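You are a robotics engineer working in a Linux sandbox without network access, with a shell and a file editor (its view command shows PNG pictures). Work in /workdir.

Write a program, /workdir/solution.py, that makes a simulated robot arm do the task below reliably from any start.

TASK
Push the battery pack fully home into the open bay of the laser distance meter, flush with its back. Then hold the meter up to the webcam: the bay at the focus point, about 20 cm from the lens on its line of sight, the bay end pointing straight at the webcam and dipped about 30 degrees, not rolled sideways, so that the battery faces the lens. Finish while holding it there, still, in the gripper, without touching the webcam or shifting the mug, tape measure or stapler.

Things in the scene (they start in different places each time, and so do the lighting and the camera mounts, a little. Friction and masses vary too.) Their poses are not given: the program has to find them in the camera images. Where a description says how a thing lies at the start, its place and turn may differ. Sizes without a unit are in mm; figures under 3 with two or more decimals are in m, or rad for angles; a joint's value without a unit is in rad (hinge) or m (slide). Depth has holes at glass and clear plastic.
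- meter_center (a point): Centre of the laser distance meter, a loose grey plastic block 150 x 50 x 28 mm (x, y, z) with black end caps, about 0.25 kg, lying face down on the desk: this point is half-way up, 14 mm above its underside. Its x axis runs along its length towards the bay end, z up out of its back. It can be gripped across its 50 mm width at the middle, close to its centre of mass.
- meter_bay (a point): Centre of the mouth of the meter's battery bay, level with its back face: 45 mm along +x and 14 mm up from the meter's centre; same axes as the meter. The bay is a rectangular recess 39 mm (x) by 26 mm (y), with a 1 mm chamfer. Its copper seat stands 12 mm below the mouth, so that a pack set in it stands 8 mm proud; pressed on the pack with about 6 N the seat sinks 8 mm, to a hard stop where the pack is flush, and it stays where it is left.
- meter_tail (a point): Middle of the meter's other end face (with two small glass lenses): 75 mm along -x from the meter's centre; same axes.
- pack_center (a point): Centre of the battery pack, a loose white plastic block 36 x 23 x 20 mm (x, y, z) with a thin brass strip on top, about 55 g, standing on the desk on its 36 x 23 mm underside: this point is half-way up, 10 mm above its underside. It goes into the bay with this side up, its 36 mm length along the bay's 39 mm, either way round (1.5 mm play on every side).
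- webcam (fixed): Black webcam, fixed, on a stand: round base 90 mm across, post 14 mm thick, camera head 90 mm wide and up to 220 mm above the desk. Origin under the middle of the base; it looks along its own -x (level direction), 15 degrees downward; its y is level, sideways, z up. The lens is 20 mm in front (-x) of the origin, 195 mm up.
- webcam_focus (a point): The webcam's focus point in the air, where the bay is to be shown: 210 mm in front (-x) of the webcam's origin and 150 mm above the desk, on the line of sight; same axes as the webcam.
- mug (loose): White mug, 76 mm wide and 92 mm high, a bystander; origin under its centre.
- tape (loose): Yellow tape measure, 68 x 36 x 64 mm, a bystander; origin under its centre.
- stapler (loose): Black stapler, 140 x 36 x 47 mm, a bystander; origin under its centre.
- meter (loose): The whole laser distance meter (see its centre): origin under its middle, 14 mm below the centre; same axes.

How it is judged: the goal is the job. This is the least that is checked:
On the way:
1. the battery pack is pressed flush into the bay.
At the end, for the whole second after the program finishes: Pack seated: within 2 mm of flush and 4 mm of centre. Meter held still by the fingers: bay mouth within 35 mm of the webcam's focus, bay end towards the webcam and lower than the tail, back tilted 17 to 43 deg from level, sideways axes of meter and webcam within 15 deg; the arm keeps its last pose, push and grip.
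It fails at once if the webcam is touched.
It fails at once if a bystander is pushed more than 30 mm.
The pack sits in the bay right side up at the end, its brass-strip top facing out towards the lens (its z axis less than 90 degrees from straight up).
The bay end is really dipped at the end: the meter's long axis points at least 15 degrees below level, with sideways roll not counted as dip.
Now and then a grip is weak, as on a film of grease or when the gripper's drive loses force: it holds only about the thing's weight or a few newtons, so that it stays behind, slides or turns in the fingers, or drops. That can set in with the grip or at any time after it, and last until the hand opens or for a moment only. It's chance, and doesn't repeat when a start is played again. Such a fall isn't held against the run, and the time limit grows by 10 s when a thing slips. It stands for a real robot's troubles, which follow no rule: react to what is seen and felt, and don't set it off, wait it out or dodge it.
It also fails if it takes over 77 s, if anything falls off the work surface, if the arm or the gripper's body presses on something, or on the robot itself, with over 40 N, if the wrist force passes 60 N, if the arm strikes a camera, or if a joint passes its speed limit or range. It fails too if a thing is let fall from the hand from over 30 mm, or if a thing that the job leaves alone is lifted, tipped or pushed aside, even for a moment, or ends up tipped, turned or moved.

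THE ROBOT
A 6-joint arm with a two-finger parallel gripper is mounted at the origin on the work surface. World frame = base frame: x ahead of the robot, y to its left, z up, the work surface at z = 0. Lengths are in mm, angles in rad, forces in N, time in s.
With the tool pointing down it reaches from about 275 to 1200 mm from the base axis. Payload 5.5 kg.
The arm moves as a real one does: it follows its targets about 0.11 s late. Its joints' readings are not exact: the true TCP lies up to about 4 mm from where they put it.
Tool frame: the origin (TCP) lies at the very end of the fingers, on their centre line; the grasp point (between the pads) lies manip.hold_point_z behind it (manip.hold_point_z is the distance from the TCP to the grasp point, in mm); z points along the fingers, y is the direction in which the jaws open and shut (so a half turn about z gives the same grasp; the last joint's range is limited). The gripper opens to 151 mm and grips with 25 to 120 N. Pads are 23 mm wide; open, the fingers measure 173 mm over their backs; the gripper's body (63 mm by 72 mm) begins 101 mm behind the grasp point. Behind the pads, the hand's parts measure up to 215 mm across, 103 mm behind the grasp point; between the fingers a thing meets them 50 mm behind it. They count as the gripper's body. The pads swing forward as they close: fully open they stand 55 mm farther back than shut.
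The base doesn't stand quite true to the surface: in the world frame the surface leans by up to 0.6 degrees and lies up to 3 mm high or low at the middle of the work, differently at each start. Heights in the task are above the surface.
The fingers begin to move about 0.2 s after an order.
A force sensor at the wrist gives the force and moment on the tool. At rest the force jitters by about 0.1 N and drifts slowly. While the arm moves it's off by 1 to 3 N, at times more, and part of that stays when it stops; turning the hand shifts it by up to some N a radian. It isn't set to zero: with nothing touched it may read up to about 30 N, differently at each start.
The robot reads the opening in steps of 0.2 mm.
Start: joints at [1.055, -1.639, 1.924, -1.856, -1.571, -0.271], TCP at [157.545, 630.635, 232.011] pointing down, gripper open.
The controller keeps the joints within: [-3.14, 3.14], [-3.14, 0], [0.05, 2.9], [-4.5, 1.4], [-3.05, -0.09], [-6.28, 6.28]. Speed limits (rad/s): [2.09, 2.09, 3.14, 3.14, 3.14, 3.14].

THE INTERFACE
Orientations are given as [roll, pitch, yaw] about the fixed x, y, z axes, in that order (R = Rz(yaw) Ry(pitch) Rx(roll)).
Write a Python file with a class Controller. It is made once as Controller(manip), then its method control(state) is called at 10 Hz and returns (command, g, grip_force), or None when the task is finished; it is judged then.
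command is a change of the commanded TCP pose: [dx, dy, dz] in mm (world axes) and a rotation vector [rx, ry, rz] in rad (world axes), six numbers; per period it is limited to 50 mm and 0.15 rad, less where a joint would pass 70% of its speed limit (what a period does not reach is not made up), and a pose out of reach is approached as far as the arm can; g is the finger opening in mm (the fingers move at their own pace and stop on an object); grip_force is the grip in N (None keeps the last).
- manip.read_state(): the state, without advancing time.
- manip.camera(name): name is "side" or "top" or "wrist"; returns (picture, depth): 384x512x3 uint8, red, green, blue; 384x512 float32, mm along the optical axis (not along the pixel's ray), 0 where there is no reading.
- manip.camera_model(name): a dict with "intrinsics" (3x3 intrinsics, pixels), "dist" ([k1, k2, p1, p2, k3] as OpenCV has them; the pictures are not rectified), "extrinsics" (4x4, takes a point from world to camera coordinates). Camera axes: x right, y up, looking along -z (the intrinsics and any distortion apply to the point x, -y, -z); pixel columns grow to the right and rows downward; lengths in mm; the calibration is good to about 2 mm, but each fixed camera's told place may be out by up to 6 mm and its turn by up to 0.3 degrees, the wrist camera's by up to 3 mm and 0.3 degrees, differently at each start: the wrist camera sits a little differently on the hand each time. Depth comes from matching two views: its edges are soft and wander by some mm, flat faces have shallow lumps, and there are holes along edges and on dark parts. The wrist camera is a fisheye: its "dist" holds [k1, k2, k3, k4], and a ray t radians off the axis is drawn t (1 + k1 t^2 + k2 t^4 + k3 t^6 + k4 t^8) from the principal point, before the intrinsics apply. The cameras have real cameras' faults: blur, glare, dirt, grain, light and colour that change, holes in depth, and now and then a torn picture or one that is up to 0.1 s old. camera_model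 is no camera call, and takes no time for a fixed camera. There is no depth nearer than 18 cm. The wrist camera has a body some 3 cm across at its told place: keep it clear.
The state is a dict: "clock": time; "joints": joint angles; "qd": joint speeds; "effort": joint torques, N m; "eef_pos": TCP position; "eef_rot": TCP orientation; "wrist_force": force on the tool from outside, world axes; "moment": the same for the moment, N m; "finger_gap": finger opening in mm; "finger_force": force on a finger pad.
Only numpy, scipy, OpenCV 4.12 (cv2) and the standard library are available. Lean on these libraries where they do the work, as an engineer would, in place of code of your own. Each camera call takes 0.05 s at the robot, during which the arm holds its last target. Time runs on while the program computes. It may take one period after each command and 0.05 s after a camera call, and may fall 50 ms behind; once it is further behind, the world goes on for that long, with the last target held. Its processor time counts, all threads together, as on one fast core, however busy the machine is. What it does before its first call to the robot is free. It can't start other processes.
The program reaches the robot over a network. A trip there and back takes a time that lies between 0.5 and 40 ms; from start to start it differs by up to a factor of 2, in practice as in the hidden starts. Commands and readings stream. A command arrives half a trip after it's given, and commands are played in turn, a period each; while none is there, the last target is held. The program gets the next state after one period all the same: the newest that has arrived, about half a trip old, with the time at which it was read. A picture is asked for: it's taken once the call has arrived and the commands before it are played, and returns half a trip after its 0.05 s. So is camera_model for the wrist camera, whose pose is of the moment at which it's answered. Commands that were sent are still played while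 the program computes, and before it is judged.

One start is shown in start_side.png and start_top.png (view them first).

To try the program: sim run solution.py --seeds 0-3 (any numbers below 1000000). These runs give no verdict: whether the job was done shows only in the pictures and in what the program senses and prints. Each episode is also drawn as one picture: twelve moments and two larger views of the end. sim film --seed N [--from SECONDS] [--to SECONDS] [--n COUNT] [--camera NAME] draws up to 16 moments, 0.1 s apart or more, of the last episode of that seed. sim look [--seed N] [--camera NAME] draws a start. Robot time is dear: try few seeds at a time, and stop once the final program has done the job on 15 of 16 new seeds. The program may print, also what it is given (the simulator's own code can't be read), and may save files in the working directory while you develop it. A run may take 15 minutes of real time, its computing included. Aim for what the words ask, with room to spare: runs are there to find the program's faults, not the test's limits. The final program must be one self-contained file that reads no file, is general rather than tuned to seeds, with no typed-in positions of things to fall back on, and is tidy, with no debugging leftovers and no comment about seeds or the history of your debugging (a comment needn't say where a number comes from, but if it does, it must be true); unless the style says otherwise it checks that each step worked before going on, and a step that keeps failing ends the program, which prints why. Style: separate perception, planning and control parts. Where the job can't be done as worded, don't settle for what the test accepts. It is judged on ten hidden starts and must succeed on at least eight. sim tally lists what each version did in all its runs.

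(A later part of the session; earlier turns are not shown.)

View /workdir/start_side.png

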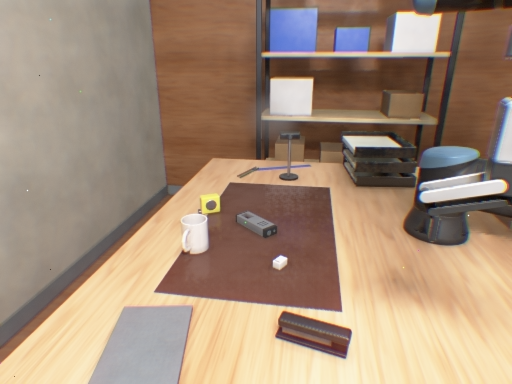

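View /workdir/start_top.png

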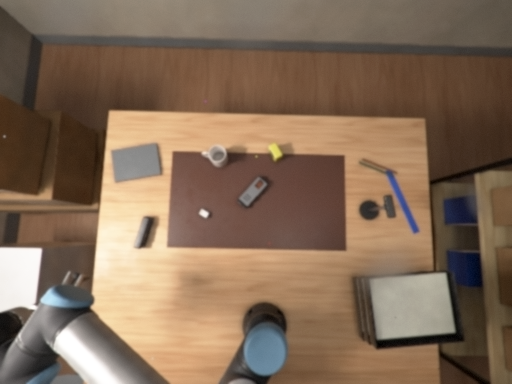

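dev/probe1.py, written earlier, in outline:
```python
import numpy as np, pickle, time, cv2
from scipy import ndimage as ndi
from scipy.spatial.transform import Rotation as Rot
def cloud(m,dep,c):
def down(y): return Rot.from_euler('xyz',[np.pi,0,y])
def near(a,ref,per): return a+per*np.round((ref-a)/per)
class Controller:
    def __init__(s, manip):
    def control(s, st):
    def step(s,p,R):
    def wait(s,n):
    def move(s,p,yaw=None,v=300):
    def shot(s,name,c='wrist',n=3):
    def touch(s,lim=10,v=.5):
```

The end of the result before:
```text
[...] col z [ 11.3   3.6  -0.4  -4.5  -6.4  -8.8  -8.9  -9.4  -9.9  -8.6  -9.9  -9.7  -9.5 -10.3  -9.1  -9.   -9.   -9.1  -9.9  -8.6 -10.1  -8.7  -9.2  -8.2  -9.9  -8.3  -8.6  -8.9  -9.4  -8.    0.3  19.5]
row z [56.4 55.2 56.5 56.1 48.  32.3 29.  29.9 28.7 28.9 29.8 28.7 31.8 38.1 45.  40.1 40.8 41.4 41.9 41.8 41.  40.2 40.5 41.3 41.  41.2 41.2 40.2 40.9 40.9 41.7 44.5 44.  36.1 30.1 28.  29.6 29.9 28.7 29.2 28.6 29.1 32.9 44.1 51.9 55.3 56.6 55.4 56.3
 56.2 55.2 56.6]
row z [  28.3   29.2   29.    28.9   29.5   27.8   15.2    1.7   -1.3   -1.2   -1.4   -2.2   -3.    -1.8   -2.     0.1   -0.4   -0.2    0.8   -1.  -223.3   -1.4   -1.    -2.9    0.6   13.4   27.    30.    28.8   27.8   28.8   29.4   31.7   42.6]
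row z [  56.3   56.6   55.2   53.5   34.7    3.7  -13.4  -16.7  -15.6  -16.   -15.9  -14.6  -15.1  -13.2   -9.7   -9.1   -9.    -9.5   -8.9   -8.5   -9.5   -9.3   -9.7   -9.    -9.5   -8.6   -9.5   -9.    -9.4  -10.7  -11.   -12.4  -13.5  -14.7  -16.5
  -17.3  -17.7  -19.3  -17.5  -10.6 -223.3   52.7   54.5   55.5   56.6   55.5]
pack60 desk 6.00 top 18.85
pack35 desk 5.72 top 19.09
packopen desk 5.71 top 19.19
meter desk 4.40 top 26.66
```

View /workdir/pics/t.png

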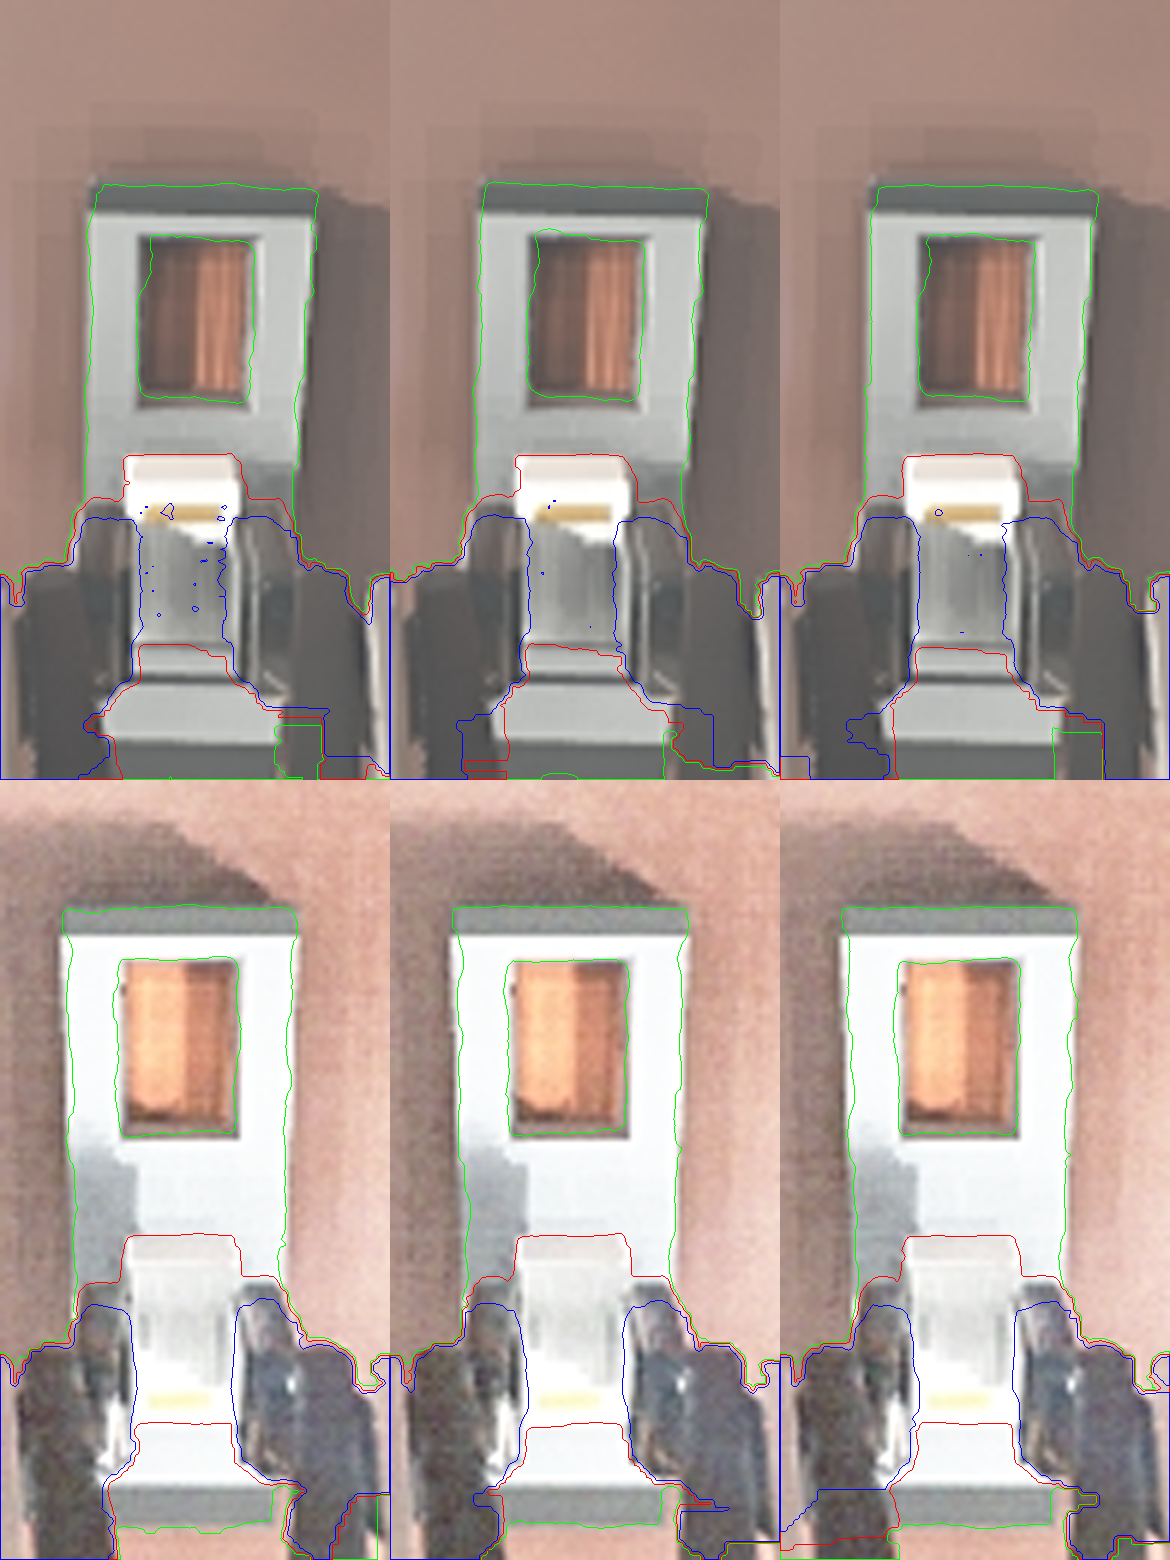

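```bash
cd /workdir; cat > dev/v4.py <<'E'
import pickle,glob,cv2,numpy as np,sys
sys.path.insert(0,'dev')
from probe1 import cloud
np.set_printoptions(precision=3,suppress=True,linewidth=250)
ims=[]
for j,f in enumerate(sorted(glob.glob('data/p1_*'))):
    L=pickle.load(open(f,'rb'));S=L['shots'];c,a=L['o']['cam'];print('top',c,a)
    s=S['cam'];P,ok=cloud(s['m'],np.median([x[1] for x in s['fr']],0),'wrist');r=np.linalg.norm(P[...,:2]-c,axis=-1)
    z0=np.median(P[ok&(r>70)&(r<110)&(P[...,2]<20)][:,2]);B=P[ok&(r<65)&(P[...,2]>z0+5)&(P[...,2]<z0+25)]
    bc,br=cv2.minEnclosingCircle(B[:,:2].astype(np.float32));print('base',bc,br,np.median(B[:,2])-z0)
    s=S['cam2'];P,ok=cloud(s['m'],np.median([x[1] for x in s['fr']],0),'wrist');r=np.linalg.norm(P[...,:2]-c,axis=-1)
    X=P[ok&(r<70)&(P[...,2]>z0+195)];X[:,2]-=z0
    e,V=np.linalg.eigh(np.cov(X[:,:2].T));ax=V[:,0]*np.sign(-V[1,0]);print('yaw',np.arctan2(ax[1],ax[0]),'centroid-base',(X[:,:2].mean(0)-bc)@np.c_[ax,[-ax[1],ax[0]]], cv2.minAreaRect(X[:,:2].astype(np.float32)))
    u=(X[:,:2]-bc)@ax;v=(X[:,:2]-bc)@[-ax[1],ax[0]]
    for x in range(-26,24,3):
        k=(abs(u-x)<1.5)&(abs(v)<38)&(abs(v)>15);k2=(abs(u-x)<1.5)&(abs(v)<6)
        print(x,k.sum(),X[k,2].mean().round(1) if k.any() else '',X[k2,2].mean().round(1) if k2.any() else '',end=' | ')
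    print()
E
python3 dev/v4.py
```

```text
top [ 617.294 -338.697] 2.9248853928761256
base (607.1348876953125, -350.1027526855469) 51.28376007080078 8.95551335969941
yaw -1.7478528294271642 centroid-base [-7.835 -0.397] ((606.6913452148438, -342.5476379394531), (36.27703857421875, 90.64097595214844), 80.19654083251953)
-26 0  204.5 | -23 0  204.9 | -20 91 207.1 209.4 | -17 91 211.2 211.7 | -14 98 212.2 212.4 | -11 94 213.0 213.2 | -8 97 213.6 213.8 | -5 99 214.7 214.4 | -2 104 215.4 215.3 | 1 90 215.6 215.4 | 4 89 214.8 214.5 | 7 27 209.5 209.2 | 10 12 199.8  | 13 0   | 16 0   | 19 0   | 22 0   | 
top [ 649.434 -244.102] 2.9028906262113536
base (644.3826293945312, -258.31414794921875) 49.644893646240234 8.82273322782109
yaw -1.82314269766042 centroid-base [-7.28   0.362] ((646.1807250976562, -251.42233276367188), (37.17392349243164, 93.64093780517578), 76.4774169921875)
-26 0  203.2 | -23 0  205.6 | -20 61 207.6 209.3 | -17 106 211.5 211.7 | -14 87 212.4 212.6 | -11 103 213.3 213.8 | -8 102 214.1 214.4 | -5 108 214.8 214.8 | -2 98 215.6 215.5 | 1 99 215.9 216.1 | 4 94 215.5 216.0 | 7 33 212.0 212.4 | 10 14 199.3 203.8 | 13 2 196.0  | 16 0   | 19 0   | 22 0   |
```

```bash
cd /workdir; cat > solution.py <<'E'
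"""Fit the battery pack into the laser distance meter, then show the bay to the webcam.

Parts: geometry, perception (depth pictures to poses), planning (poses to hand poses and
paths) and control (arm motions and the sequence of the job). Units: mm, rad, N, s.
"""
from collections import Counter
from dataclasses import dataclass, replace

import cv2
import numpy as np
from scipy import ndimage
from scipy.optimize import least_squares
from scipy.spatial.distance import cdist
from scipy.spatial.transform import Rotation

METER = np.array([150.0, 50.0, 28.0])
PACK = np.array([36.0, 23.0, 20.0])
BAY = np.array([39.0, 26.0])
BAY_X = 45.0               # centre of the bay, along the meter
SEAT_DEPTH = 12.0
BALANCE_X = 8.0            # centre of mass of the meter with the pack in it
WEBCAM_HEIGHT = 220.0
WEBCAM_HEAD_WIDTH = 90.0
WEBCAM_TOP_AHEAD = 7.5     # the tilted head's top face lies this far in front of the origin
FOCUS = np.array([-210.0, 0.0, 150.0])
DIP = np.radians(30)
REACH = (275.0, 1200.0)
TIME_LIMIT = 77.0
PERIOD = 0.1


class StepFailed(Exception):
    """A step did not have its intended result."""


class Dropped(StepFailed):
    """The fingers have lost what they held."""


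class GripWeak(StepFailed):
    """The thing is still between the fingers, but not held firmly."""


# ---------------------------------------------------------------------------------------
# Geometry
# ---------------------------------------------------------------------------------------

@dataclass(frozen=True)
class Pose:
    """A frame without roll. Positive pitch dips its x axis; its z axis points upwards.

    A thing's pose is at the centre of its top face. The hand's pose is at the TCP, with x
    towards the wrist camera and z from the fingertips up to the wrist.
    """
    pos: np.ndarray
    yaw: float = 0.0
    pitch: float = 0.0

    @property
    def rotation(self):
        return Rotation.from_euler("ZY", [self.yaw, self.pitch])

    def to_world(self, local):
        return np.asarray(local) @ self.rotation.as_matrix().T + self.pos

    def to_local(self, world):
        return (np.asarray(world) - self.pos) @ self.rotation.as_matrix()

    def shifted(self, x=0.0, y=0.0, z=0.0):
        return replace(self, pos=self.to_world([x, y, z]))

    def turned(self, angle):
        return replace(self, yaw=self.yaw + angle)

    def at_height(self, z):
        return replace(self, pos=np.array([self.pos[0], self.pos[1], z]))

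    def blend(self, other, t):
        return Pose(self.pos + t * (other.pos - self.pos),
                    self.yaw + t * (other.yaw - self.yaw),
                    self.pitch + t * (other.pitch - self.pitch))


def wrap(angle, period=2 * np.pi):
    return (angle + period / 2) % period - period / 2


def outside_rectangle(points, size, centre_x=0.0):
    """Signed distance of points from the outline of an axis-aligned rectangle."""
    return np.maximum(np.abs(points[..., 0] - centre_x) - size[0] / 2,
                      np.abs(points[..., 1]) - size[1] / 2)


def fit_plane(points, tolerances):
    """Coefficients of z = a x + b y + c, refitted to ever closer inliers."""
    terms = np.column_stack([points[:, :2], np.ones(len(points))])
    plane = np.array([0.0, 0.0, np.median(points[:, 2])])
    for tolerance in tolerances:
        near = np.abs(terms @ plane - points[:, 2]) < tolerance
        plane = np.linalg.lstsq(terms[near], points[near, 2], rcond=None)[0]
    return plane


def plane_z(plane, points):
    return points[..., 0] * plane[0] + points[..., 1] * plane[1] + plane[2]


# ---------------------------------------------------------------------------------------
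# Perception
# ---------------------------------------------------------------------------------------

@dataclass
class View:
    """A depth picture as world points (NaN at holes), with the desk found in it."""
    points: np.ndarray
    colour: np.ndarray
    eye: np.ndarray
    desk: np.ndarray
    heights: np.ndarray    # above the desk; NaN also where the robot is in the way


@dataclass
class Patch:
    """The smallest rectangle around a raised face."""
    pose: Pose
    size: np.ndarray
    height: float
    colour: np.ndarray


@dataclass
class Held:
    """The top face of a gripped thing, in the hand's frame."""
    top: Pose
    length: float          # of the part that can be seen
    points: np.ndarray


class Cameras:
    FRAMES = 3

    def __init__(self, manip):
        self.manip = manip
        self.rays = {name: self._pixel_rays(name) for name in ("top", "wrist")}

    def _pixel_rays(self, name):
        model = self.manip.camera_model(name)
        pixels = np.dstack(np.meshgrid(np.arange(512.0), np.arange(384.0)))
        undistort = cv2.fisheye.undistortPoints if name == "wrist" else cv2.undistortPoints
        flat = undistort(pixels.reshape(-1, 1, 2), model["intrinsics"], model["dist"])
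        x, y = np.moveaxis(flat.reshape(pixels.shape), 2, 0)
        return np.dstack([x, -y, -np.ones_like(x)])

    def view(self, name, robot_above):
        """Average a few frames. Whatever is higher than z = robot_above is the robot."""
        pictures, depths = zip(*(self.manip.camera(name) for _ in range(self.FRAMES)))
        to_world = np.linalg.inv(self.manip.camera_model(name)["extrinsics"])
        readings = np.count_nonzero(depths, axis=0)
        depth = np.sum(depths, axis=0) / np.where(readings, readings, np.nan)
        eye = to_world[:3, 3]
        points = (self.rays[name] * depth[..., None]) @ to_world[:3, :3].T + eye

        sample = points[::4, ::4].reshape(-1, 3)
        sample = sample[(np.abs(sample[:, 2]) < 25) & (np.hypot(*sample[:, :2].T) < REACH[1])]
        if len(sample) < 100:
            raise StepFailed(f"the {name} camera does not see the desk")
        desk = fit_plane(sample, (12, 6, 4, 3))

        # Depth is smeared along the robot's silhouette, and its nearest parts are holes.
        robot = (points[..., 2] > robot_above).astype(np.uint8)
        robot |= cv2.morphologyEx((readings == 0).astype(np.uint8), cv2.MORPH_OPEN,
                                  np.ones((7, 7)))
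        heights = points[..., 2] - plane_z(desk, points)
        heights[cv2.dilate(robot, np.ones((7, 7))) > 0] = np.nan
        return View(points, np.mean(pictures, axis=0, dtype=np.float32), eye, desk, heights)


def patches(view, mask, rim=0.4, least=12):
    """A Patch for each connected part of mask, less a rim that much lower than its top."""
    labels, _ = ndimage.label(mask)
    found = []
    for label, box in enumerate(ndimage.find_objects(labels), 1):
        part = labels[box] == label
        if part.sum() < least:
            continue
        heights = view.heights[box][part]
        face = heights > (1 - rim) * np.percentile(heights, 85)
        points = view.points[box][part][face]
        centre, size, angle = cv2.minAreaRect(points[:, :2].astype(np.float32))
        if not REACH[0] < np.hypot(*centre) < REACH[1]:
            continue
        yaw = np.radians(angle + (90 if size[0] < size[1] else 0))
        found.append(Patch(Pose(np.array([*centre, np.median(points[:, 2])]), yaw),
                           np.sort(size)[::-1], np.median(heights[face]),
                           view.colour[box][part][face].mean(axis=0)))
    return found


def best_by_size(candidates, size, tolerance):
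    misfits = [np.max(np.abs(patch.size - size[:2]) / tolerance) for patch in candidates]
    return candidates[np.argmin(misfits)] if misfits and min(misfits) < 1 else None


def find_webcam_head(view):
    high = (view.heights > WEBCAM_HEIGHT - 25) & (view.heights < WEBCAM_HEIGHT + 15)
    head = best_by_size(patches(view, high), np.array([WEBCAM_HEAD_WIDTH, 33]), [25, 20])
    if head is None:
        raise StepFailed("the webcam is not to be seen")
    return head.pose


def measure_webcam(view):
    """The webcam's frame. The head looks down, so its top face rises towards the back."""
    head = find_webcam_head(view)
    near = np.linalg.norm(view.points - head.pos, axis=-1) < 0.7 * WEBCAM_HEAD_WIDTH
    face = view.points[near & (view.points[..., 2] > head.pos[2] - 8)]
    along = np.linalg.eigh(np.cov(face[:, :2].T))[1][:, 0]
    backwards = along * np.sign(along @ fit_plane(face, (10, 4, 2))[:2])
    centre = face.mean(axis=0)
    foot = Pose(centre, np.arctan2(backwards[1], backwards[0])).shifted(x=WEBCAM_TOP_AHEAD)
    return foot.at_height(plane_z(view.desk, foot.pos))


def find_meter(view):
    """Rough pose of the meter, either way round."""
    back = np.abs(view.heights - METER[2]) < 6.5
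    meter = best_by_size(patches(view, back), METER, [40, 30])
    if meter is None:
        raise StepFailed("the meter is not to be seen lying flat on the desk")
    return meter.pose


def contour(view, level, near, radius):
    """Sub-pixel points at which the height map crosses level, within radius of near."""
    found = []
    above = view.heights - level
    for first, second in ((np.s_[:-1], np.s_[1:]), (np.s_[:, :-1], np.s_[:, 1:])):
        cross = above[first] * above[second] < 0
        a, b = above[first][cross], above[second][cross]
        p, q = view.points[first][cross], view.points[second][cross]
        found.append(p + (a / (a - b))[:, None] * (q - p))
    found = np.concatenate(found)
    return found[np.linalg.norm(found - near, axis=1) < radius]


def fit_meter_outline(view, guess, with_bay):
    """Refine the meter's pose on its outer contour and, if asked, that of the empty bay."""
    local = guess.to_local(view.points)
    back = (outside_rectangle(local, METER) < -4) & (np.abs(view.heights - METER[2]) < 4)
    if back.sum() < 60:
        raise StepFailed("the meter is not where it was")
    guess = guess.at_height(np.median(view.points[back][:, 2]))
    top = guess.pos[2] - plane_z(view.desk, guess.pos)
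    outlines = [(top / 2, METER, 0.0, 1)]
    if with_bay:
        outlines.append((top - SEAT_DEPTH / 2, BAY, BAY_X, -1))

    # A contour's ray meets a wall that faces the camera, or else grazes the top edge.
    edges = []
    for level, size, centre_x, sign in outlines:
        wall = contour(view, level, guess.pos, 0.7 * METER[0])
        scale = (guess.pos[2] - view.eye[2]) / (wall[:, 2:] - view.eye[2])
        edges.append((np.stack([wall, view.eye + scale * (wall - view.eye)]),
                      size, centre_x, sign))

    def pose_of(step):
        return guess.shifted(*step[:2]).turned(step[2] / METER[0])

    def misfit(step, keep=slice(None)):
        pose = pose_of(step)
        return np.concatenate([(sign * outside_rectangle(pose.to_local(rays), size, x)).min(0)
                               for rays, size, x, sign in edges])[keep] - step[3]

    step = np.zeros(4)
    for gate in (10.0, 4.0, 2.5):
        keep = np.abs(misfit(step)) < gate
        if keep.sum() < 60:
            raise StepFailed("the meter's outline does not fit")
        step = least_squares(misfit, step, args=(keep,), loss="soft_l1", f_scale=gate / 4,
                             xtol=1e-3, ftol=1e-3).x
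    return pose_of(step)


def bay_floor(view, meter):
    """What is seen inside the bay: its heights above the meter's back, and its brightness."""
    local = meter.to_local(view.points)
    seen = np.isfinite(view.heights)
    inside = seen & (outside_rectangle(local, BAY, BAY_X) < -5)
    around = seen & (np.abs(outside_rectangle(local, BAY, BAY_X) - 6) < 2.5)
    if inside.sum() < 8 or around.sum() < 8:
        return None
    back = fit_plane(local[around], (4, 2))
    return local[inside][:, 2] - plane_z(back, local[inside]), view.colour[inside].mean()


def survey_meter(view):
    """Pose of the meter with x towards the bay: the end that is not level, or is whiter."""
    meter = fit_meter_outline(view, find_meter(view), with_bay=False)
    ends = [meter, meter.turned(np.pi)]
    floors = [bay_floor(view, end) for end in ends]
    if any(floor is None for floor in floors):
        raise StepFailed("an end of the meter is hidden")
    relief = [np.mean(np.abs(heights)) for heights, _ in floors]
    if abs(relief[0] - relief[1]) > 2:
        return ends[np.argmax(relief)]
    return ends[np.argmax([brightness for _, brightness in floors])]


def inspect_bay(view, guess):
    """The meter's pose, and the height and unevenness of what is in the bay."""
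    meter = fit_meter_outline(view, guess, with_bay=False)
    floor = bay_floor(view, meter)
    if floor is None:
        raise StepFailed("the bay is hidden")
    low, level, high = np.percentile(floor[0], [10, 50, 90])
    if high < -SEAT_DEPTH / 2:
        meter = fit_meter_outline(view, meter, with_bay=True)
    return meter, level, high - low


def find_pack(view, meter, near=None):
    """The pack as a Patch, on the desk or on the meter; None if it is not to be seen."""
    on_meter = outside_rectangle(meter.to_local(view.points), METER) < 3
    raised = view.heights - np.where(on_meter, METER[2], 0) > 10
    candidates = [patch for patch in patches(view, raised, rim=0.25)
                  if patch.colour.min() > 0.6 * patch.colour.max()
                  and 14 < patch.height < METER[2] + PACK[0] + 5
                  and (near is None or np.linalg.norm(patch.pose.pos - near.pos) < 40)]
    return best_by_size(candidates, PACK, [18, 14])


def find_obstacles(view, meter, pack):
    """Tops (x, y, z) of columns that cover everything standing on the desk but these two."""
    points = view.points[view.heights > 12]
    radius = np.hypot(points[:, 0], points[:, 1])
    points = points[(radius > REACH[0]) & (radius < REACH[1])
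                    & (outside_rectangle(meter.to_local(points), METER) > 15)
                    & (np.linalg.norm(points - pack.pos, axis=1) > PACK[0])]
    points = points[np.argsort(-points[:, 2])]
    return points[np.unique(np.round(points[:, :2] / 8), axis=0, return_index=True)[1]]


def measure_held(view, hand, length):
    """The top face of the thing between the pads, given its length across them."""
    local = hand.to_local(view.points)
    x, y, z = np.moveaxis(local, 2, 0)
    within = (np.abs(x) < length / 2 + 20) & (np.abs(z - 15) < length / 4 + 10)
    within &= view.points[..., 2] - plane_z(view.desk, view.points) > 8
    core = local[within & (np.abs(y) < 5) & (np.abs(x) < 0.3 * length)]
    if len(core) < 20:
        raise Dropped("nothing is seen between the fingers")
    dx, dz, x0, z0 = cv2.fitLine(core[:, ::2].astype(np.float32), cv2.DIST_HUBER,
                                 0, 0.01, 0.01).ravel()
    frame = Pose(np.array([x0, 0.0, z0]), 0.0, wrap(np.arctan2(-dz, dx), np.pi))

    # Enlarging the picture around the hand gives the face's outline to a part of a pixel.
    box = ndimage.find_objects((within & (np.abs(y) < 40)).astype(np.uint8))[0]
    fine = cv2.resize(frame.to_local(local[box]), None, fx=3, fy=3)
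    face = (np.abs(fine[..., 2]) < 2.5) & (np.abs(fine[..., 1]) < 30)
    between_pads = fine[face & (np.abs(fine[..., 0]) < 7)]
    middle = fine[face & (np.abs(fine[..., 1]) < 5)]
    if min(len(between_pads), len(middle)) < 50:
        raise GripWeak("the thing lies askew in the fingers")
    rear, front = np.percentile(middle[:, 0], [1, 99])
    return Held(frame.shifted((rear + front) / 2, between_pads[:, 1].mean()), front - rear,
                local[within])


# ---------------------------------------------------------------------------------------
# Planning
# ---------------------------------------------------------------------------------------

PACK_OPENING = 20.0        # how much wider than the thing the fingers open for it
METER_OPENING = 22.0
PACK_BITE = 9.5            # TCP below the top face when gripping
METER_BITE = 25.0
SURVEY_HEIGHT = WEBCAM_HEIGHT + 50
YAW_LIMIT = 4.6            # keeps the last joint in range anywhere in front of the robot


class Planner:
    """Hand poses and paths that keep clear of the things on the desk."""
    MARGIN = 15.0

    def __init__(self, obstacles, webcam):
        head = [webcam.to_world([x, y, WEBCAM_HEIGHT + 5])
                for x in (-35, -10, 15) for y in np.linspace(-55, 55, 8)]
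        self.obstacles = np.vstack([obstacles, head])
        self.webcam = webcam

    @staticmethod
    def hand_shape(gap, load=None):
        """Upright cylinders (x, y, bottom, radius) that cover the hand and its load."""
        parts = [(0, 0, 100, 50), (50, 0, 190, 35), (90, 0, 200, 25)]
        for side in (-1, 1):
            parts += [(x, side * (gap / 2 + 5), 0, 6) for x in (-6, 6)]
            parts.append((0, side * (gap / 2 + 10), 35, 26))
        if load is PACK:
            parts.append((0, 0, PACK_BITE - PACK[2], 22))
        elif load is METER:
            parts += [(x, 0, METER_BITE - METER[2], 33) for x in np.linspace(-66, 66, 5)]
        return np.array(parts, dtype=float)

    def _separations(self, hand, shape, meter):
        """Sideways and upward gaps between each part of the hand and each obstacle."""
        tops = self.obstacles
        if meter is not None:
            grid = np.mgrid[-0.5:0.5:26j, -0.5:0.5:9j, 0:1].reshape(3, -1).T
            tops = np.vstack([tops, meter.to_world(grid * METER)])
        parts = hand.to_world(shape[:, :3])
        return (cdist(parts[:, :2], tops[:, :2]) - shape[:, 3:], parts[:, 2:] - tops[:, 2])

    def room(self, hand, shape, meter=None):
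        """Distance from the hand to the nearest obstacle."""
        return np.maximum(*self._separations(hand, shape, meter)).min()

    def clear_height(self, start, goal, shape, meter=None):
        """The lowest height, but not below either end, at which to cross from start to goal."""
        height = max(start.pos[2], goal.pos[2])
        span = np.linalg.norm(goal.pos - start.pos) + 100 * abs(goal.yaw - start.yaw)
        for t in np.linspace(0, 1, int(span / 20) + 2):
            aside, above = self._separations(start.blend(goal, t).at_height(height), shape, meter)
            if (aside < self.MARGIN).any():
                height += max(0.0, 10 - above[aside < self.MARGIN].min())
        return height

    def route(self, start, goal, shape, meter=None):
        """Up, across and down."""
        height = self.clear_height(start, goal, shape, meter)
        return [start.at_height(height), goal.at_height(height), goal]

    @staticmethod
    def unwound(goal, start):
        """The goal with its yaw as near to the start's as the last joint allows."""
        yaw = start.yaw + wrap(goal.yaw - start.yaw)
        if abs(yaw) > YAW_LIMIT:
            yaw -= 2 * np.pi * np.sign(yaw)
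        return replace(goal, yaw=yaw)

    @classmethod
    def survey_pose(cls, first, second, start):
        """A pose from which the wrist camera has both places side by side in view."""
        line = second[:2] - first[:2]
        distance = np.linalg.norm(line)
        centre = first[:2] + line * min(0.5, 120 / max(distance, 1.0))
        across = np.arctan2(line[1], line[0]) + np.pi / 2
        yaw = start.yaw + wrap(across - start.yaw, np.pi)
        return cls.unwound(Pose(np.array([*centre, SURVEY_HEIGHT]), yaw).shifted(x=-70), start)

    def pack_grip(self, pack, meter, start):
        """Hand pose and width for gripping the pack: across its width where there is room."""
        options = []
        for quarter in range(4):
            width = pack.size[1 - quarter % 2]
            shape = self.hand_shape(width + PACK_OPENING)
            for slide in (0, -4, 4):
                hand = pack.pose.turned(quarter * np.pi / 2).shifted(x=slide, z=-PACK_BITE)
                hand = self.unwound(hand, start)
                cost = (abs(hand.yaw - start.yaw) + 4 * (quarter % 2) + abs(slide) / 2
                        + 2 * max(0.0, 6 - self.room(hand, shape, meter)))
                options.append((cost, hand, quarter % 2 == 1))
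        return min(options, key=lambda option: option[0])[1:]

    def meter_side(self, meter):
        """0 to work with the wrist camera over the bay end, pi if the tail end is roomier."""
        shape = self.hand_shape(METER[1] + METER_OPENING)
        rooms = [min(self.room(self.meter_grip(meter, side), shape),
                     self.room(meter.shifted(x=BAY_X).turned(side), shape))
                 for side in (0.0, np.pi)]
        return 0.0 if rooms[0] > min(rooms[1] - 1, 2 * self.MARGIN) else np.pi

    @staticmethod
    def meter_grip(meter, side):
        return meter.shifted(x=BALANCE_X, z=-METER_BITE).turned(side)

    @staticmethod
    def bay_lookout(meter, turn, height):
        """A hand pose with the bay clear of the fingers, nearly under the wrist camera."""
        return meter.shifted(x=BAY_X, z=height).turned(turn).shifted(x=-50)

    def showing_pose(self, side):
        """The hand pose that puts the bay at the focus, bay end dipped towards the lens."""
        bay = Pose(self.webcam.to_world(FOCUS), self.webcam.yaw, DIP)
        grip = bay.shifted(x=BALANCE_X - BAY_X, z=-METER_BITE)
        return Pose(grip.pos, grip.yaw + side, DIP * np.cos(side))


# ---------------------------------------------------------------------------------------
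# Control
# ---------------------------------------------------------------------------------------

class Arm:
    """Motions, as generators that yield one command per period."""
    TURN_RATE = 1.35
    JOINT_RATE = 1.9
    BUMP = 20.0

    def __init__(self, state):
        self.state = state
        self.target = self.pose
        self.opening = state["finger_gap"]
        self.grip_force = 25.0
        self.load = None
        self.gripped_gap = None

    @property
    def pose(self):
        _, pitch, yaw = self.state["eef_rot"]
        return Pose(np.array(self.state["eef_pos"]), yaw, pitch)

    @property
    def gap(self):
        return self.state["finger_gap"]

    def step(self, target=None):
        target = target or self.target
        turn = (target.rotation * self.target.rotation.inv()).as_rotvec()
        command = np.concatenate([target.pos - self.target.pos, turn])
        self.target = target
        yield command, self.opening, self.grip_force
        if self.load is not None and self.gap < self.gripped_gap - 8:
            raise Dropped("it slipped out of the fingers")

    def move(self, goal, speed=450.0):
        """Straight to goal, easing in and out; backs off if it bumps into something."""
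        start = self.target
        distance = np.linalg.norm(goal.pos - start.pos)
        angle = abs(goal.yaw - start.yaw) + abs(goal.pitch - start.pitch)
        if distance < 0.05 and angle < 1e-4:
            return
        radius = min(np.hypot(*start.blend(goal, t).pos[:2]) for t in (0, 0.25, 0.5, 0.75, 1))
        duration = max(1.5 * distance / speed, 1.5 * angle / self.TURN_RATE,
                       1.5 * (angle + distance / radius) / self.JOINT_RATE,
                       np.sqrt(2 * distance / speed), np.sqrt(angle))
        count = int(np.ceil(duration / PERIOD))
        force = self.state["wrist_force"]
        for t in np.arange(1, count + 1) / count:
            yield from self.step(start.blend(goal, t * t * (3 - 2 * t)))
            if np.linalg.norm(self.state["wrist_force"] - force) > self.BUMP:
                yield from self.step(start.blend(goal, max(0.0, t - 4 / count) ** 2))
                raise StepFailed("the hand bumped into something")

    def settle(self):
        """Wait for the arm to come to rest on its target."""
        still = 0
        for _ in range(10):
            still = still + 1 if np.abs(self.state["qd"]).max() < 0.012 else 0
            if still > 1 and np.linalg.norm(self.pose.pos - self.target.pos) < 1.5:
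                return
            yield from self.step()
        reached = self.pose
        self.target = replace(reached, yaw=self.target.yaw + wrap(reached.yaw - self.target.yaw))
        raise StepFailed("the arm did not reach its target")

    def feel_down(self, z, speed, force, rest_force):
        """Creep down to z. Returns the height at which the desk pushed back with force, or None.

        Contacts are stiff and the arm lags, so the target is withdrawn at once on contact.
        """
        for _ in range(int(np.ceil(max(0.0, self.target.pos[2] - z) / (speed * PERIOD)))):
            yield from self.step(self.target.at_height(max(z, self.target.pos[2] - speed * PERIOD)))
            if self.state["wrist_force"][2] - rest_force > force:
                touch = self.pose.pos[2]
                yield from self.step(self.target.at_height(touch + 0.5))
                return touch
        return None

    def rest_force(self):
        yield from self.settle()
        readings = []
        for _ in range(2):
            readings.append(self.state["wrist_force"][2])
            yield from self.step()
        return np.mean(readings)

    def set_fingers(self, opening):
        self.load, self.opening = None, opening
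        for _ in range(25):
            if abs(self.gap - opening) < 1.5:
                return
            yield from self.step()
        raise StepFailed("the fingers are blocked")

    def grip(self, load, width, force):
        self.opening, self.grip_force = 0.0, force
        gaps = []
        while len(gaps) < 5 or (np.ptp(gaps[-3:]) > 0.5 and len(gaps) < 20):
            yield from self.step()
            gaps.append(self.gap)
        if not width - 9 < self.gap < width + 5:
            yield from self.set_fingers(width + PACK_OPENING)
            raise StepFailed(f"the fingers closed to {gaps[-1]:.0f} mm instead of {width:.0f}")
        self.load, self.gripped_gap = load, self.gap


class Job:
    """The sequence of steps, each checked, with a fresh look around after any that fails."""
    TRIES = 4
    CARRY_SPEED = 280.0
    FLUSH = 1.3

    def __init__(self, cameras, arm):
        self.cameras, self.arm = cameras, arm
        self.planner = self.meter = self.pack = None
        self.free_spot = None      # a hand pose at which the load can be set down
        self.crosswise = False
        self.proud = None

    def report(self, text):
        print(f"{self.arm.state['clock']:5.1f} s  {text}")

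    def run(self):
        failures = Counter()
        step = self.find_things
        while step is not None:
            try:
                step = yield from step()
            except StepFailed as failure:
                self.report(f"{step.__name__} failed: {failure}")
                failures[step.__name__] += 1
                if failures[step.__name__] == self.TRIES:
                    self.report(f"giving up: {step.__name__} keeps failing")
                    return
                if isinstance(failure, Dropped):
                    self.arm.load = None
                step = self.recover if self.planner else self.find_things

    def look(self):
        yield from self.arm.settle()
        return self.cameras.view("wrist", self.arm.pose.pos[2] - 16)

    def travel(self, goal):
        arm = self.arm
        shape = Planner.hand_shape(max(arm.gap, arm.opening), arm.load)
        meter = None if arm.load is METER else self.meter
        goal = Planner.unwound(goal, arm.target)
        for waypoint in self.planner.route(arm.target, goal, shape, meter):
            yield from arm.move(waypoint, 450.0 if arm.load is None else self.CARRY_SPEED)

    def descend(self, goal):
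        """Straight down to goal, the last part slowly and by feel."""
        arm = self.arm
        yield from arm.move(Planner.unwound(goal, arm.target), 60.0)
        yield from arm.settle()

    def find_things(self):
        arm = self.arm
        view = self.cameras.view("top", WEBCAM_HEIGHT + 30)
        head, meter = find_webcam_head(view), find_meter(view)
        self.pack = find_pack(view, meter)
        if self.pack is None:
            raise StepFailed("the pack is not to be seen")
        obstacles = find_obstacles(view, meter, self.pack.pose)

        arm.opening = PACK[1] + PACK_OPENING
        yield from arm.move(Planner.survey_pose(head.pos, meter.pos, arm.target))
        view = yield from self.look()
        webcam = measure_webcam(view)
        self.meter = survey_meter(view)
        self.planner = Planner(obstacles, webcam)
        self.report(f"webcam at {webcam.pos[:2].round()}, {np.degrees(webcam.yaw):.0f} deg; "
                    f"meter at {self.meter.pos[:2].round()}, "
                    f"{np.degrees(wrap(self.meter.yaw)):.0f} deg; "
                    f"pack at {self.pack.pose.pos[:2].round()}")
        return self.pick_pack

    def pick_pack(self):
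        arm = self.arm
        hand, _ = self.planner.pack_grip(self.pack, self.meter, arm.target)
        arm.opening = PACK[1] + PACK_OPENING
        yield from self.travel(hand.shifted(x=-35, z=55))
        view = yield from self.look()
        self.pack = pack = find_pack(view, self.meter, near=self.pack.pose)
        if pack is None:
            raise StepFailed("the pack is not where it was")
        hand, self.crosswise = self.planner.pack_grip(pack, self.meter, arm.target)
        width = PACK[0 if self.crosswise else 1]
        arm.opening = width + PACK_OPENING
        yield from self.travel(hand.shifted(z=25))
        yield from self.descend(hand)
        yield from arm.grip(PACK, width, 25.0)
        self.free_spot = self.free_spot or arm.target
        self.report(f"pack gripped, gap {arm.gap:.1f} mm; seen {pack.size.round(1)} {pack.height:.1f}")
        return self.insert_pack

    def insert_pack(self):
        arm = self.arm
        turn = self.planner.meter_side(self.meter) + (np.pi / 2 if self.crosswise else 0.0)
        yield from self.travel(Planner.bay_lookout(self.meter, turn, 24))
        view = yield from self.look()
        length = PACK[1 if self.crosswise else 0]
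        held = measure_held(view, arm.pose, length)
        self.report(f"held {held.top.pos.round(2)} {np.degrees(held.top.pitch):.1f} {held.length:.1f}")
        if abs(held.top.pitch) > np.radians(5):
            raise GripWeak("the pack has turned in the fingers")
        self.meter, level, _ = inspect_bay(view, self.meter)
        if level > -SEAT_DEPTH / 2:
            raise StepFailed("the bay is not open")

        foot = held.top.shifted(z=-PACK[2]).pos
        mouth = Planner.unwound(self.meter.shifted(x=BAY_X).turned(turn).shifted(*-foot), arm.target)
        yield from arm.move(mouth.shifted(z=8), 120.0)
        yield from arm.move(mouth.shifted(z=2), 60.0)
        rest = yield from arm.rest_force()
        for depth, speed in ((2, 3.0), (7, 6.0)):
            touch = yield from arm.feel_down(mouth.pos[2] - depth, speed, 5.0, rest)
            if touch is not None:
                break
        if touch is not None and mouth.pos[2] - touch < 4:
            raise StepFailed("the pack caught on the rim of the bay")
        yield from arm.set_fingers(arm.gap + 12)
        self.report("pack set in the bay")
        return self.check_bay

    def check_bay(self):
        arm = self.arm
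        side = self.planner.meter_side(self.meter)
        yield from self.travel(Planner.bay_lookout(self.meter, side, 34))
        view = yield from self.look()
        self.meter, self.proud, uneven = inspect_bay(view, self.meter)
        self.report(f"pack stands {self.proud:.1f} mm proud, uneven {uneven:.1f}")
        if self.proud < -SEAT_DEPTH / 2:
            raise StepFailed("the bay is empty")
        if self.proud > PACK[2] - SEAT_DEPTH + 2.5 or uneven > 4:
            raise StepFailed("the pack does not lie level in the bay")
        return self.pick_meter if self.proud < self.FLUSH else self.press_pack

    def press_pack(self):
        arm = self.arm
        side = self.planner.meter_side(self.meter)
        top = Planner.unwound(self.meter.shifted(x=BAY_X, z=self.proud).turned(side), arm.target)
        arm.opening = 0.0
        yield from arm.move(top.shifted(z=14), 200.0)
        yield from arm.set_fingers(0.0)
        yield from arm.move(top.shifted(z=4.5), 60.0)
        rest = yield from arm.rest_force()
        touch = yield from arm.feel_down(top.pos[2] - 6, 3.5, 3.0, rest)
        if touch is None:
            raise StepFailed("the fingertips did not meet the pack")
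        for z, speed in ((touch - self.proud + 1.5, 4.0), (touch - self.proud - 3, 1.8)):
            stop = yield from arm.feel_down(z, speed, 14.0, rest)
            if stop is not None:
                break
        if stop is None:
            raise StepFailed("the pack did not come to a stop")
        self.report(f"pack pressed {touch - stop:.1f} mm to a hard stop; tip error {touch - top.pos[2]:.1f}")
        return self.check_bay

    def pick_meter(self):
        arm = self.arm
        hand = Planner.meter_grip(self.meter, self.planner.meter_side(self.meter))
        arm.opening = METER[1] + METER_OPENING
        yield from self.travel(hand.shifted(z=METER_BITE + 20))
        yield from arm.set_fingers(arm.opening)
        yield from self.descend(hand)
        yield from arm.grip(METER, METER[1], 70.0)
        self.free_spot = arm.target
        self.report(f"meter gripped, gap {arm.gap:.1f} mm")
        return self.show_meter

    def show_meter(self):
        arm = self.arm
        side = self.planner.meter_side(self.meter)
        goal = self.planner.showing_pose(side)
        for k in range(4):
            if k == 1:
                yield from arm.move(arm.target.shifted(z=20), 100.0)
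            if k == 2:
                yield from self.travel(replace(goal, pitch=0.0).at_height(arm.target.pos[2]))
                yield from arm.move(Planner.unwound(goal, arm.target), 200.0)
            view = yield from self.look()
            held = measure_held(view, arm.pose, METER[0])
            self.report(f"held {held.top.pos.round(2)} {np.degrees(held.top.pitch):.1f} {held.length:.1f} {arm.state['finger_force']:.0f}")
        return None

    def recover(self):
        yield from self.arm.step()
        return None


class Controller:
    def __init__(self, manip):
        self.cameras = Cameras(manip)
        self.arm = self.commands = None

    def control(self, state):
        if self.arm is None:
            self.arm = Arm(state)
            self.commands = Job(self.cameras, self.arm).run()
        self.arm.state = state
        return next(self.commands, None)
E
cat > dev/logged.py <<'E'
import sys,pickle,time,os,numpy as np,importlib.util,traceback
spec=importlib.util.spec_from_file_location('solution','/workdir/solution.py');S=importlib.util.module_from_spec(spec);sys.modules['solution']=S;spec.loader.exec_module(S)
class Rec:
    def __init__(s,m):
        s.m=m;s.name='/workdir/data/r_%d.pkl'%time.time_ns();s.f=open(s.name,'wb');print(s.name)
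    def put(s,*x): pickle.dump(x,s.f);s.f.flush()
    def camera(s,n):
        r=s.m.camera(n);s.put('cam',n,r);return r
    def camera_model(s,n):
        r=s.m.camera_model(n);s.put('model',n,r);return r
    def __getattr__(s,a): return getattr(s.m,a)
class Controller(S.Controller):
    def __init__(s,m):
        s.r=Rec(m);super().__init__(s.r)
    def control(s,st):
        s.r.put('st',st,None)
        c=super().control(st); s.r.put('cmd',c,s.arm.target.pos); return c
E
cat > dev/off.py <<'E'
import sys,pickle,glob,numpy as np,time
sys.path.insert(0,'/workdir');import solution as S
np.set_printoptions(precision=2,suppress=True,linewidth=200)
class Fake:
    def __init__(s,models): s.models=models
    def camera_model(s,n): return s.models[n]
    def camera(s,n): return s.fr.pop(0)
def hand(st): return S.Pose(st['eef_pos'],st['eef_rot'][2],st['eef_rot'][1])
if __name__=='__main__':
  D=[pickle.load(open(f,'rb')) for f in sorted(glob.glob('data/p0_*'))]
  F=Fake({c:D[0][c+'_m'] for c in ('top','wrist')});t=time.time();C=S.Cameras(F);print(time.time()-t)
  for d in D:
    F.models['top']=d['top_m'];F.fr=list(d['top']);t=time.time();v=C.view('top',250)
    h=S.find_webcam_head(v);m=S.find_meter(v);p=S.find_pack(v,m);o=S.find_obstacles(v,m,p.pose);print(h,m,p,len(o),time.time()-t)
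  for f in sorted(glob.glob('data/p1_*')):
    L=pickle.load(open(f,'rb'));sh=L['shots']
    def V(n):
        F.models['wrist']=sh[n]['m'];F.fr=list(sh[n]['fr']);return C.view('wrist',sh[n]['st']['eef_pos'][2]-16)
    print(S.measure_webcam(V('cam2')))
    t=time.time();m=S.survey_meter(V('meter'));print(m,time.time()-t)
    for n in ('meter','bay45'):
        v=V(n);t=time.time();r=S.inspect_bay(v,m.shifted(3,-3).turned(.04));print(n,r,r[0].shifted(x=45).pos,time.time()-t)
    print(S.find_pack(V('pack60'),m))
    for n in ('packgrip','packlift','bay45','bay0'):
        v=V(n);t=time.time();h=S.measure_held(v,hand(sh[n]['st']),36);print(n,h.top,h.length,time.time()-t)
E
OMP_NUM_THREADS=1 python3 dev/off.py
```

```text
1.5244688987731934
Pose(pos=array([ 652.7 , -246.29,  221.02]), yaw=np.float64(2.7870817040261513), pitch=0.0) Pose(pos=array([561.98, -39.92,  36.94]), yaw=np.float64(0.7050719651775056), pitch=0.0) Patch(pose=Pose(pos=array([521.02, 265.02,  30.44]), yaw=np.float64(1.5192507107383584), pitch=0.0), size=array([31.25, 17.58]), height=np.float64(18.238053418845162), colour=array([212.73, 213.4 , 205.42], dtype=float32)) 2168 0.8469810485839844
Pose(pos=array([ 443.51, -410.06,  206.01]), yaw=np.float64(0.05046364860704462), pitch=0.0) Pose(pos=array([593.68, 112.5 ,  20.94]), yaw=np.float64(1.7351630506518725), pitch=0.0) Patch(pose=Pose(pos=array([485.26, 232.51,  15.44]), yaw=np.float64(0.6303159681145453), pitch=0.0), size=array([28.57, 21.27]), height=np.float64(19.34613978486406), colour=array([130.49, 136.77, 127.4 ], dtype=float32)) 2283 0.47694921493530273
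Pose(pos=array([ 524.75, -365.42,  213.27]), yaw=np.float64(0.009271820302246088), pitch=0.0) Pose(pos=array([532.21,  69.96,  27.69]), yaw=np.float64(1.3455426996865776), pitch=0.0) Patch(pose=Pose(pos=array([427.85, 211.42,  16.11]), yaw=np.float64(0.35871844448034446), pitch=0.0), size=array([28.28, 16.63]), height=np.float64(16.365531542538847), colour=array([193.14, 195.19, 183.99], dtype=float32)) 2363 0.07694196701049805
Pose(pos=array([ 621.42, -339.58,  211.55]), yaw=np.float64(2.8976738625074905), pitch=0.0) Pose(pos=array([514.77,  26.73,  26.74]), yaw=np.float64(0.17788617790697897), pitch=0.0) Patch(pose=Pose(pos=array([458.  , 432.12,  19.14]), yaw=np.float64(0.6764174836917163), pitch=0.0), size=array([30.21, 15.63]), height=np.float64(16.295200756041325), colour=array([162.77, 157.83, 140.24], dtype=float32)) 2275 0.1426239013671875
Pose(pos=array([ 577.18, -394.91,  205.97]), yaw=np.float64(2.9741591832242933), pitch=0.0) Pose(pos=array([545.65, -15.61,  23.16]), yaw=np.float64(3.1242999496835817), pitch=0.0) Patch(pose=Pose(pos=array([504.93, 192.17,  18.63]), yaw=np.float64(2.4018940681819956), pitch=0.0), size=array([24.78, 16.28]), height=np.float64(19.854641609824224), colour=array([190.49, 199.19, 205.03], dtype=float32)) 2248 0.21161603927612305
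Pose(pos=array([ 630.04, -316.17,  216.41]), yaw=np.float64(0.02106365262479045), pitch=0.0) Pose(pos=array([514.41, 127.15,  29.33]), yaw=np.float64(1.1372877635001253), pitch=0.0) Patch(pose=Pose(pos=array([552.82, 412.96,  23.36]), yaw=np.float64(0.24274298881627612), pitch=0.0), size=array([33.63, 20.67]), height=np.float64(21.02190854144997), colour=array([182.45, 172.58, 156.54], dtype=float32)) 2224 0.13922810554504395
Pose(pos=array([ 606.75, -350.02,   -0.43]), yaw=np.float64(-1.749368892321889), pitch=0.0)
Pose(pos=array([508.01,  19.96,  28.18]), yaw=np.float64(0.14655369748587324), pitch=0.0) 0.10670018196105957
meter (Pose(pos=array([507.92,  19.95,  28.19]), yaw=np.float64(0.14806466495708892), pitch=0.0), np.float64(-12.12556141052519), np.float64(1.3638390746490252)) [552.43  26.59  28.19] 0.10260844230651855
bay45 (Pose(pos=array([508.54,  20.94,  28.01]), yaw=np.float64(0.13181668271125505), pitch=0.0), np.float64(-12.12233139494131), np.float64(1.0014415242295254)) [553.15  26.86  28.01] 0.07569694519042969
Patch(pose=Pose(pos=array([452.07, 425.08,  22.55]), yaw=np.float64(0.7731051449636971), pitch=0.0), size=array([36.46, 23.03]), height=np.float64(19.275254807398504), colour=array([249.31, 247.39, 242.52], dtype=float32))
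packgrip Pose(pos=array([-0.48, -1.48,  9.53]), yaw=0.0, pitch=np.float32(-0.020867705)) 34.026182013528896 0.04139828681945801
packlift Pose(pos=array([ 0.29, -1.49,  9.55]), yaw=0.0, pitch=np.float32(-0.021748304)) 32.89971042748989 0.0234677791595459
bay45 Pose(pos=array([-0.12, -1.56,  9.49]), yaw=0.0, pitch=np.float32(-0.010315418)) 33.34661955361277 0.03419041633605957
bay0 Pose(pos=array([-0.14, -1.66,  9.5 ]), yaw=0.0, pitch=np.float32(-0.007303834)) 33.56930498232147 0.0218963623046875
Pose(pos=array([ 644.12, -258.74,    2.78]), yaw=np.float64(-1.822567134696648), pitch=0.0)
Pose(pos=array([548.03, -48.11,  31.22]), yaw=np.float64(3.838991934017321), pitch=0.0) 0.11352658271789551
meter (Pose(pos=array([548.15, -47.93,  31.22]), yaw=np.float64(3.8375467842818374), pitch=0.0), np.float64(-12.190309813810014), np.float64(1.1809670097506348)) [513.62 -76.78  31.22] 0.10817670822143555
bay45 (Pose(pos=array([548.55, -47.14,  31.09]), yaw=np.float64(3.8392551231192042), pitch=0.0), np.float64(-12.106502220456559), np.float64(1.1014118259309917)) [514.06 -76.04  31.09] 0.09817790985107422
Patch(pose=Pose(pos=array([520.1 , 262.87,  24.77]), yaw=np.float64(1.5768493216068076), pitch=0.0), size=array([35.58, 22.69]), height=np.float64(19.274767960503453), colour=array([255.  , 255.  , 254.94], dtype=float32))
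packgrip Pose(pos=array([ 0.01, -1.78,  9.17]), yaw=0.0, pitch=np.float32(-0.013059497)) 33.32693176107163 0.0178375244140625
packlift Pose(pos=array([ 0.1 , -1.91,  9.19]), yaw=0.0, pitch=np.float32(-0.0054233074)) 32.86260559215846 0.01843404769897461
bay45 Pose(pos=array([ 0.07, -1.41,  9.18]), yaw=0.0, pitch=np.float32(-0.011268854)) 33.1098334469623 0.021921157836914062
bay0 Pose(pos=array([-0.16, -1.7 ,  9.21]), yaw=0.0, pitch=np.float32(-0.007902741)) 33.38277277792313 0.017107486724853516
```

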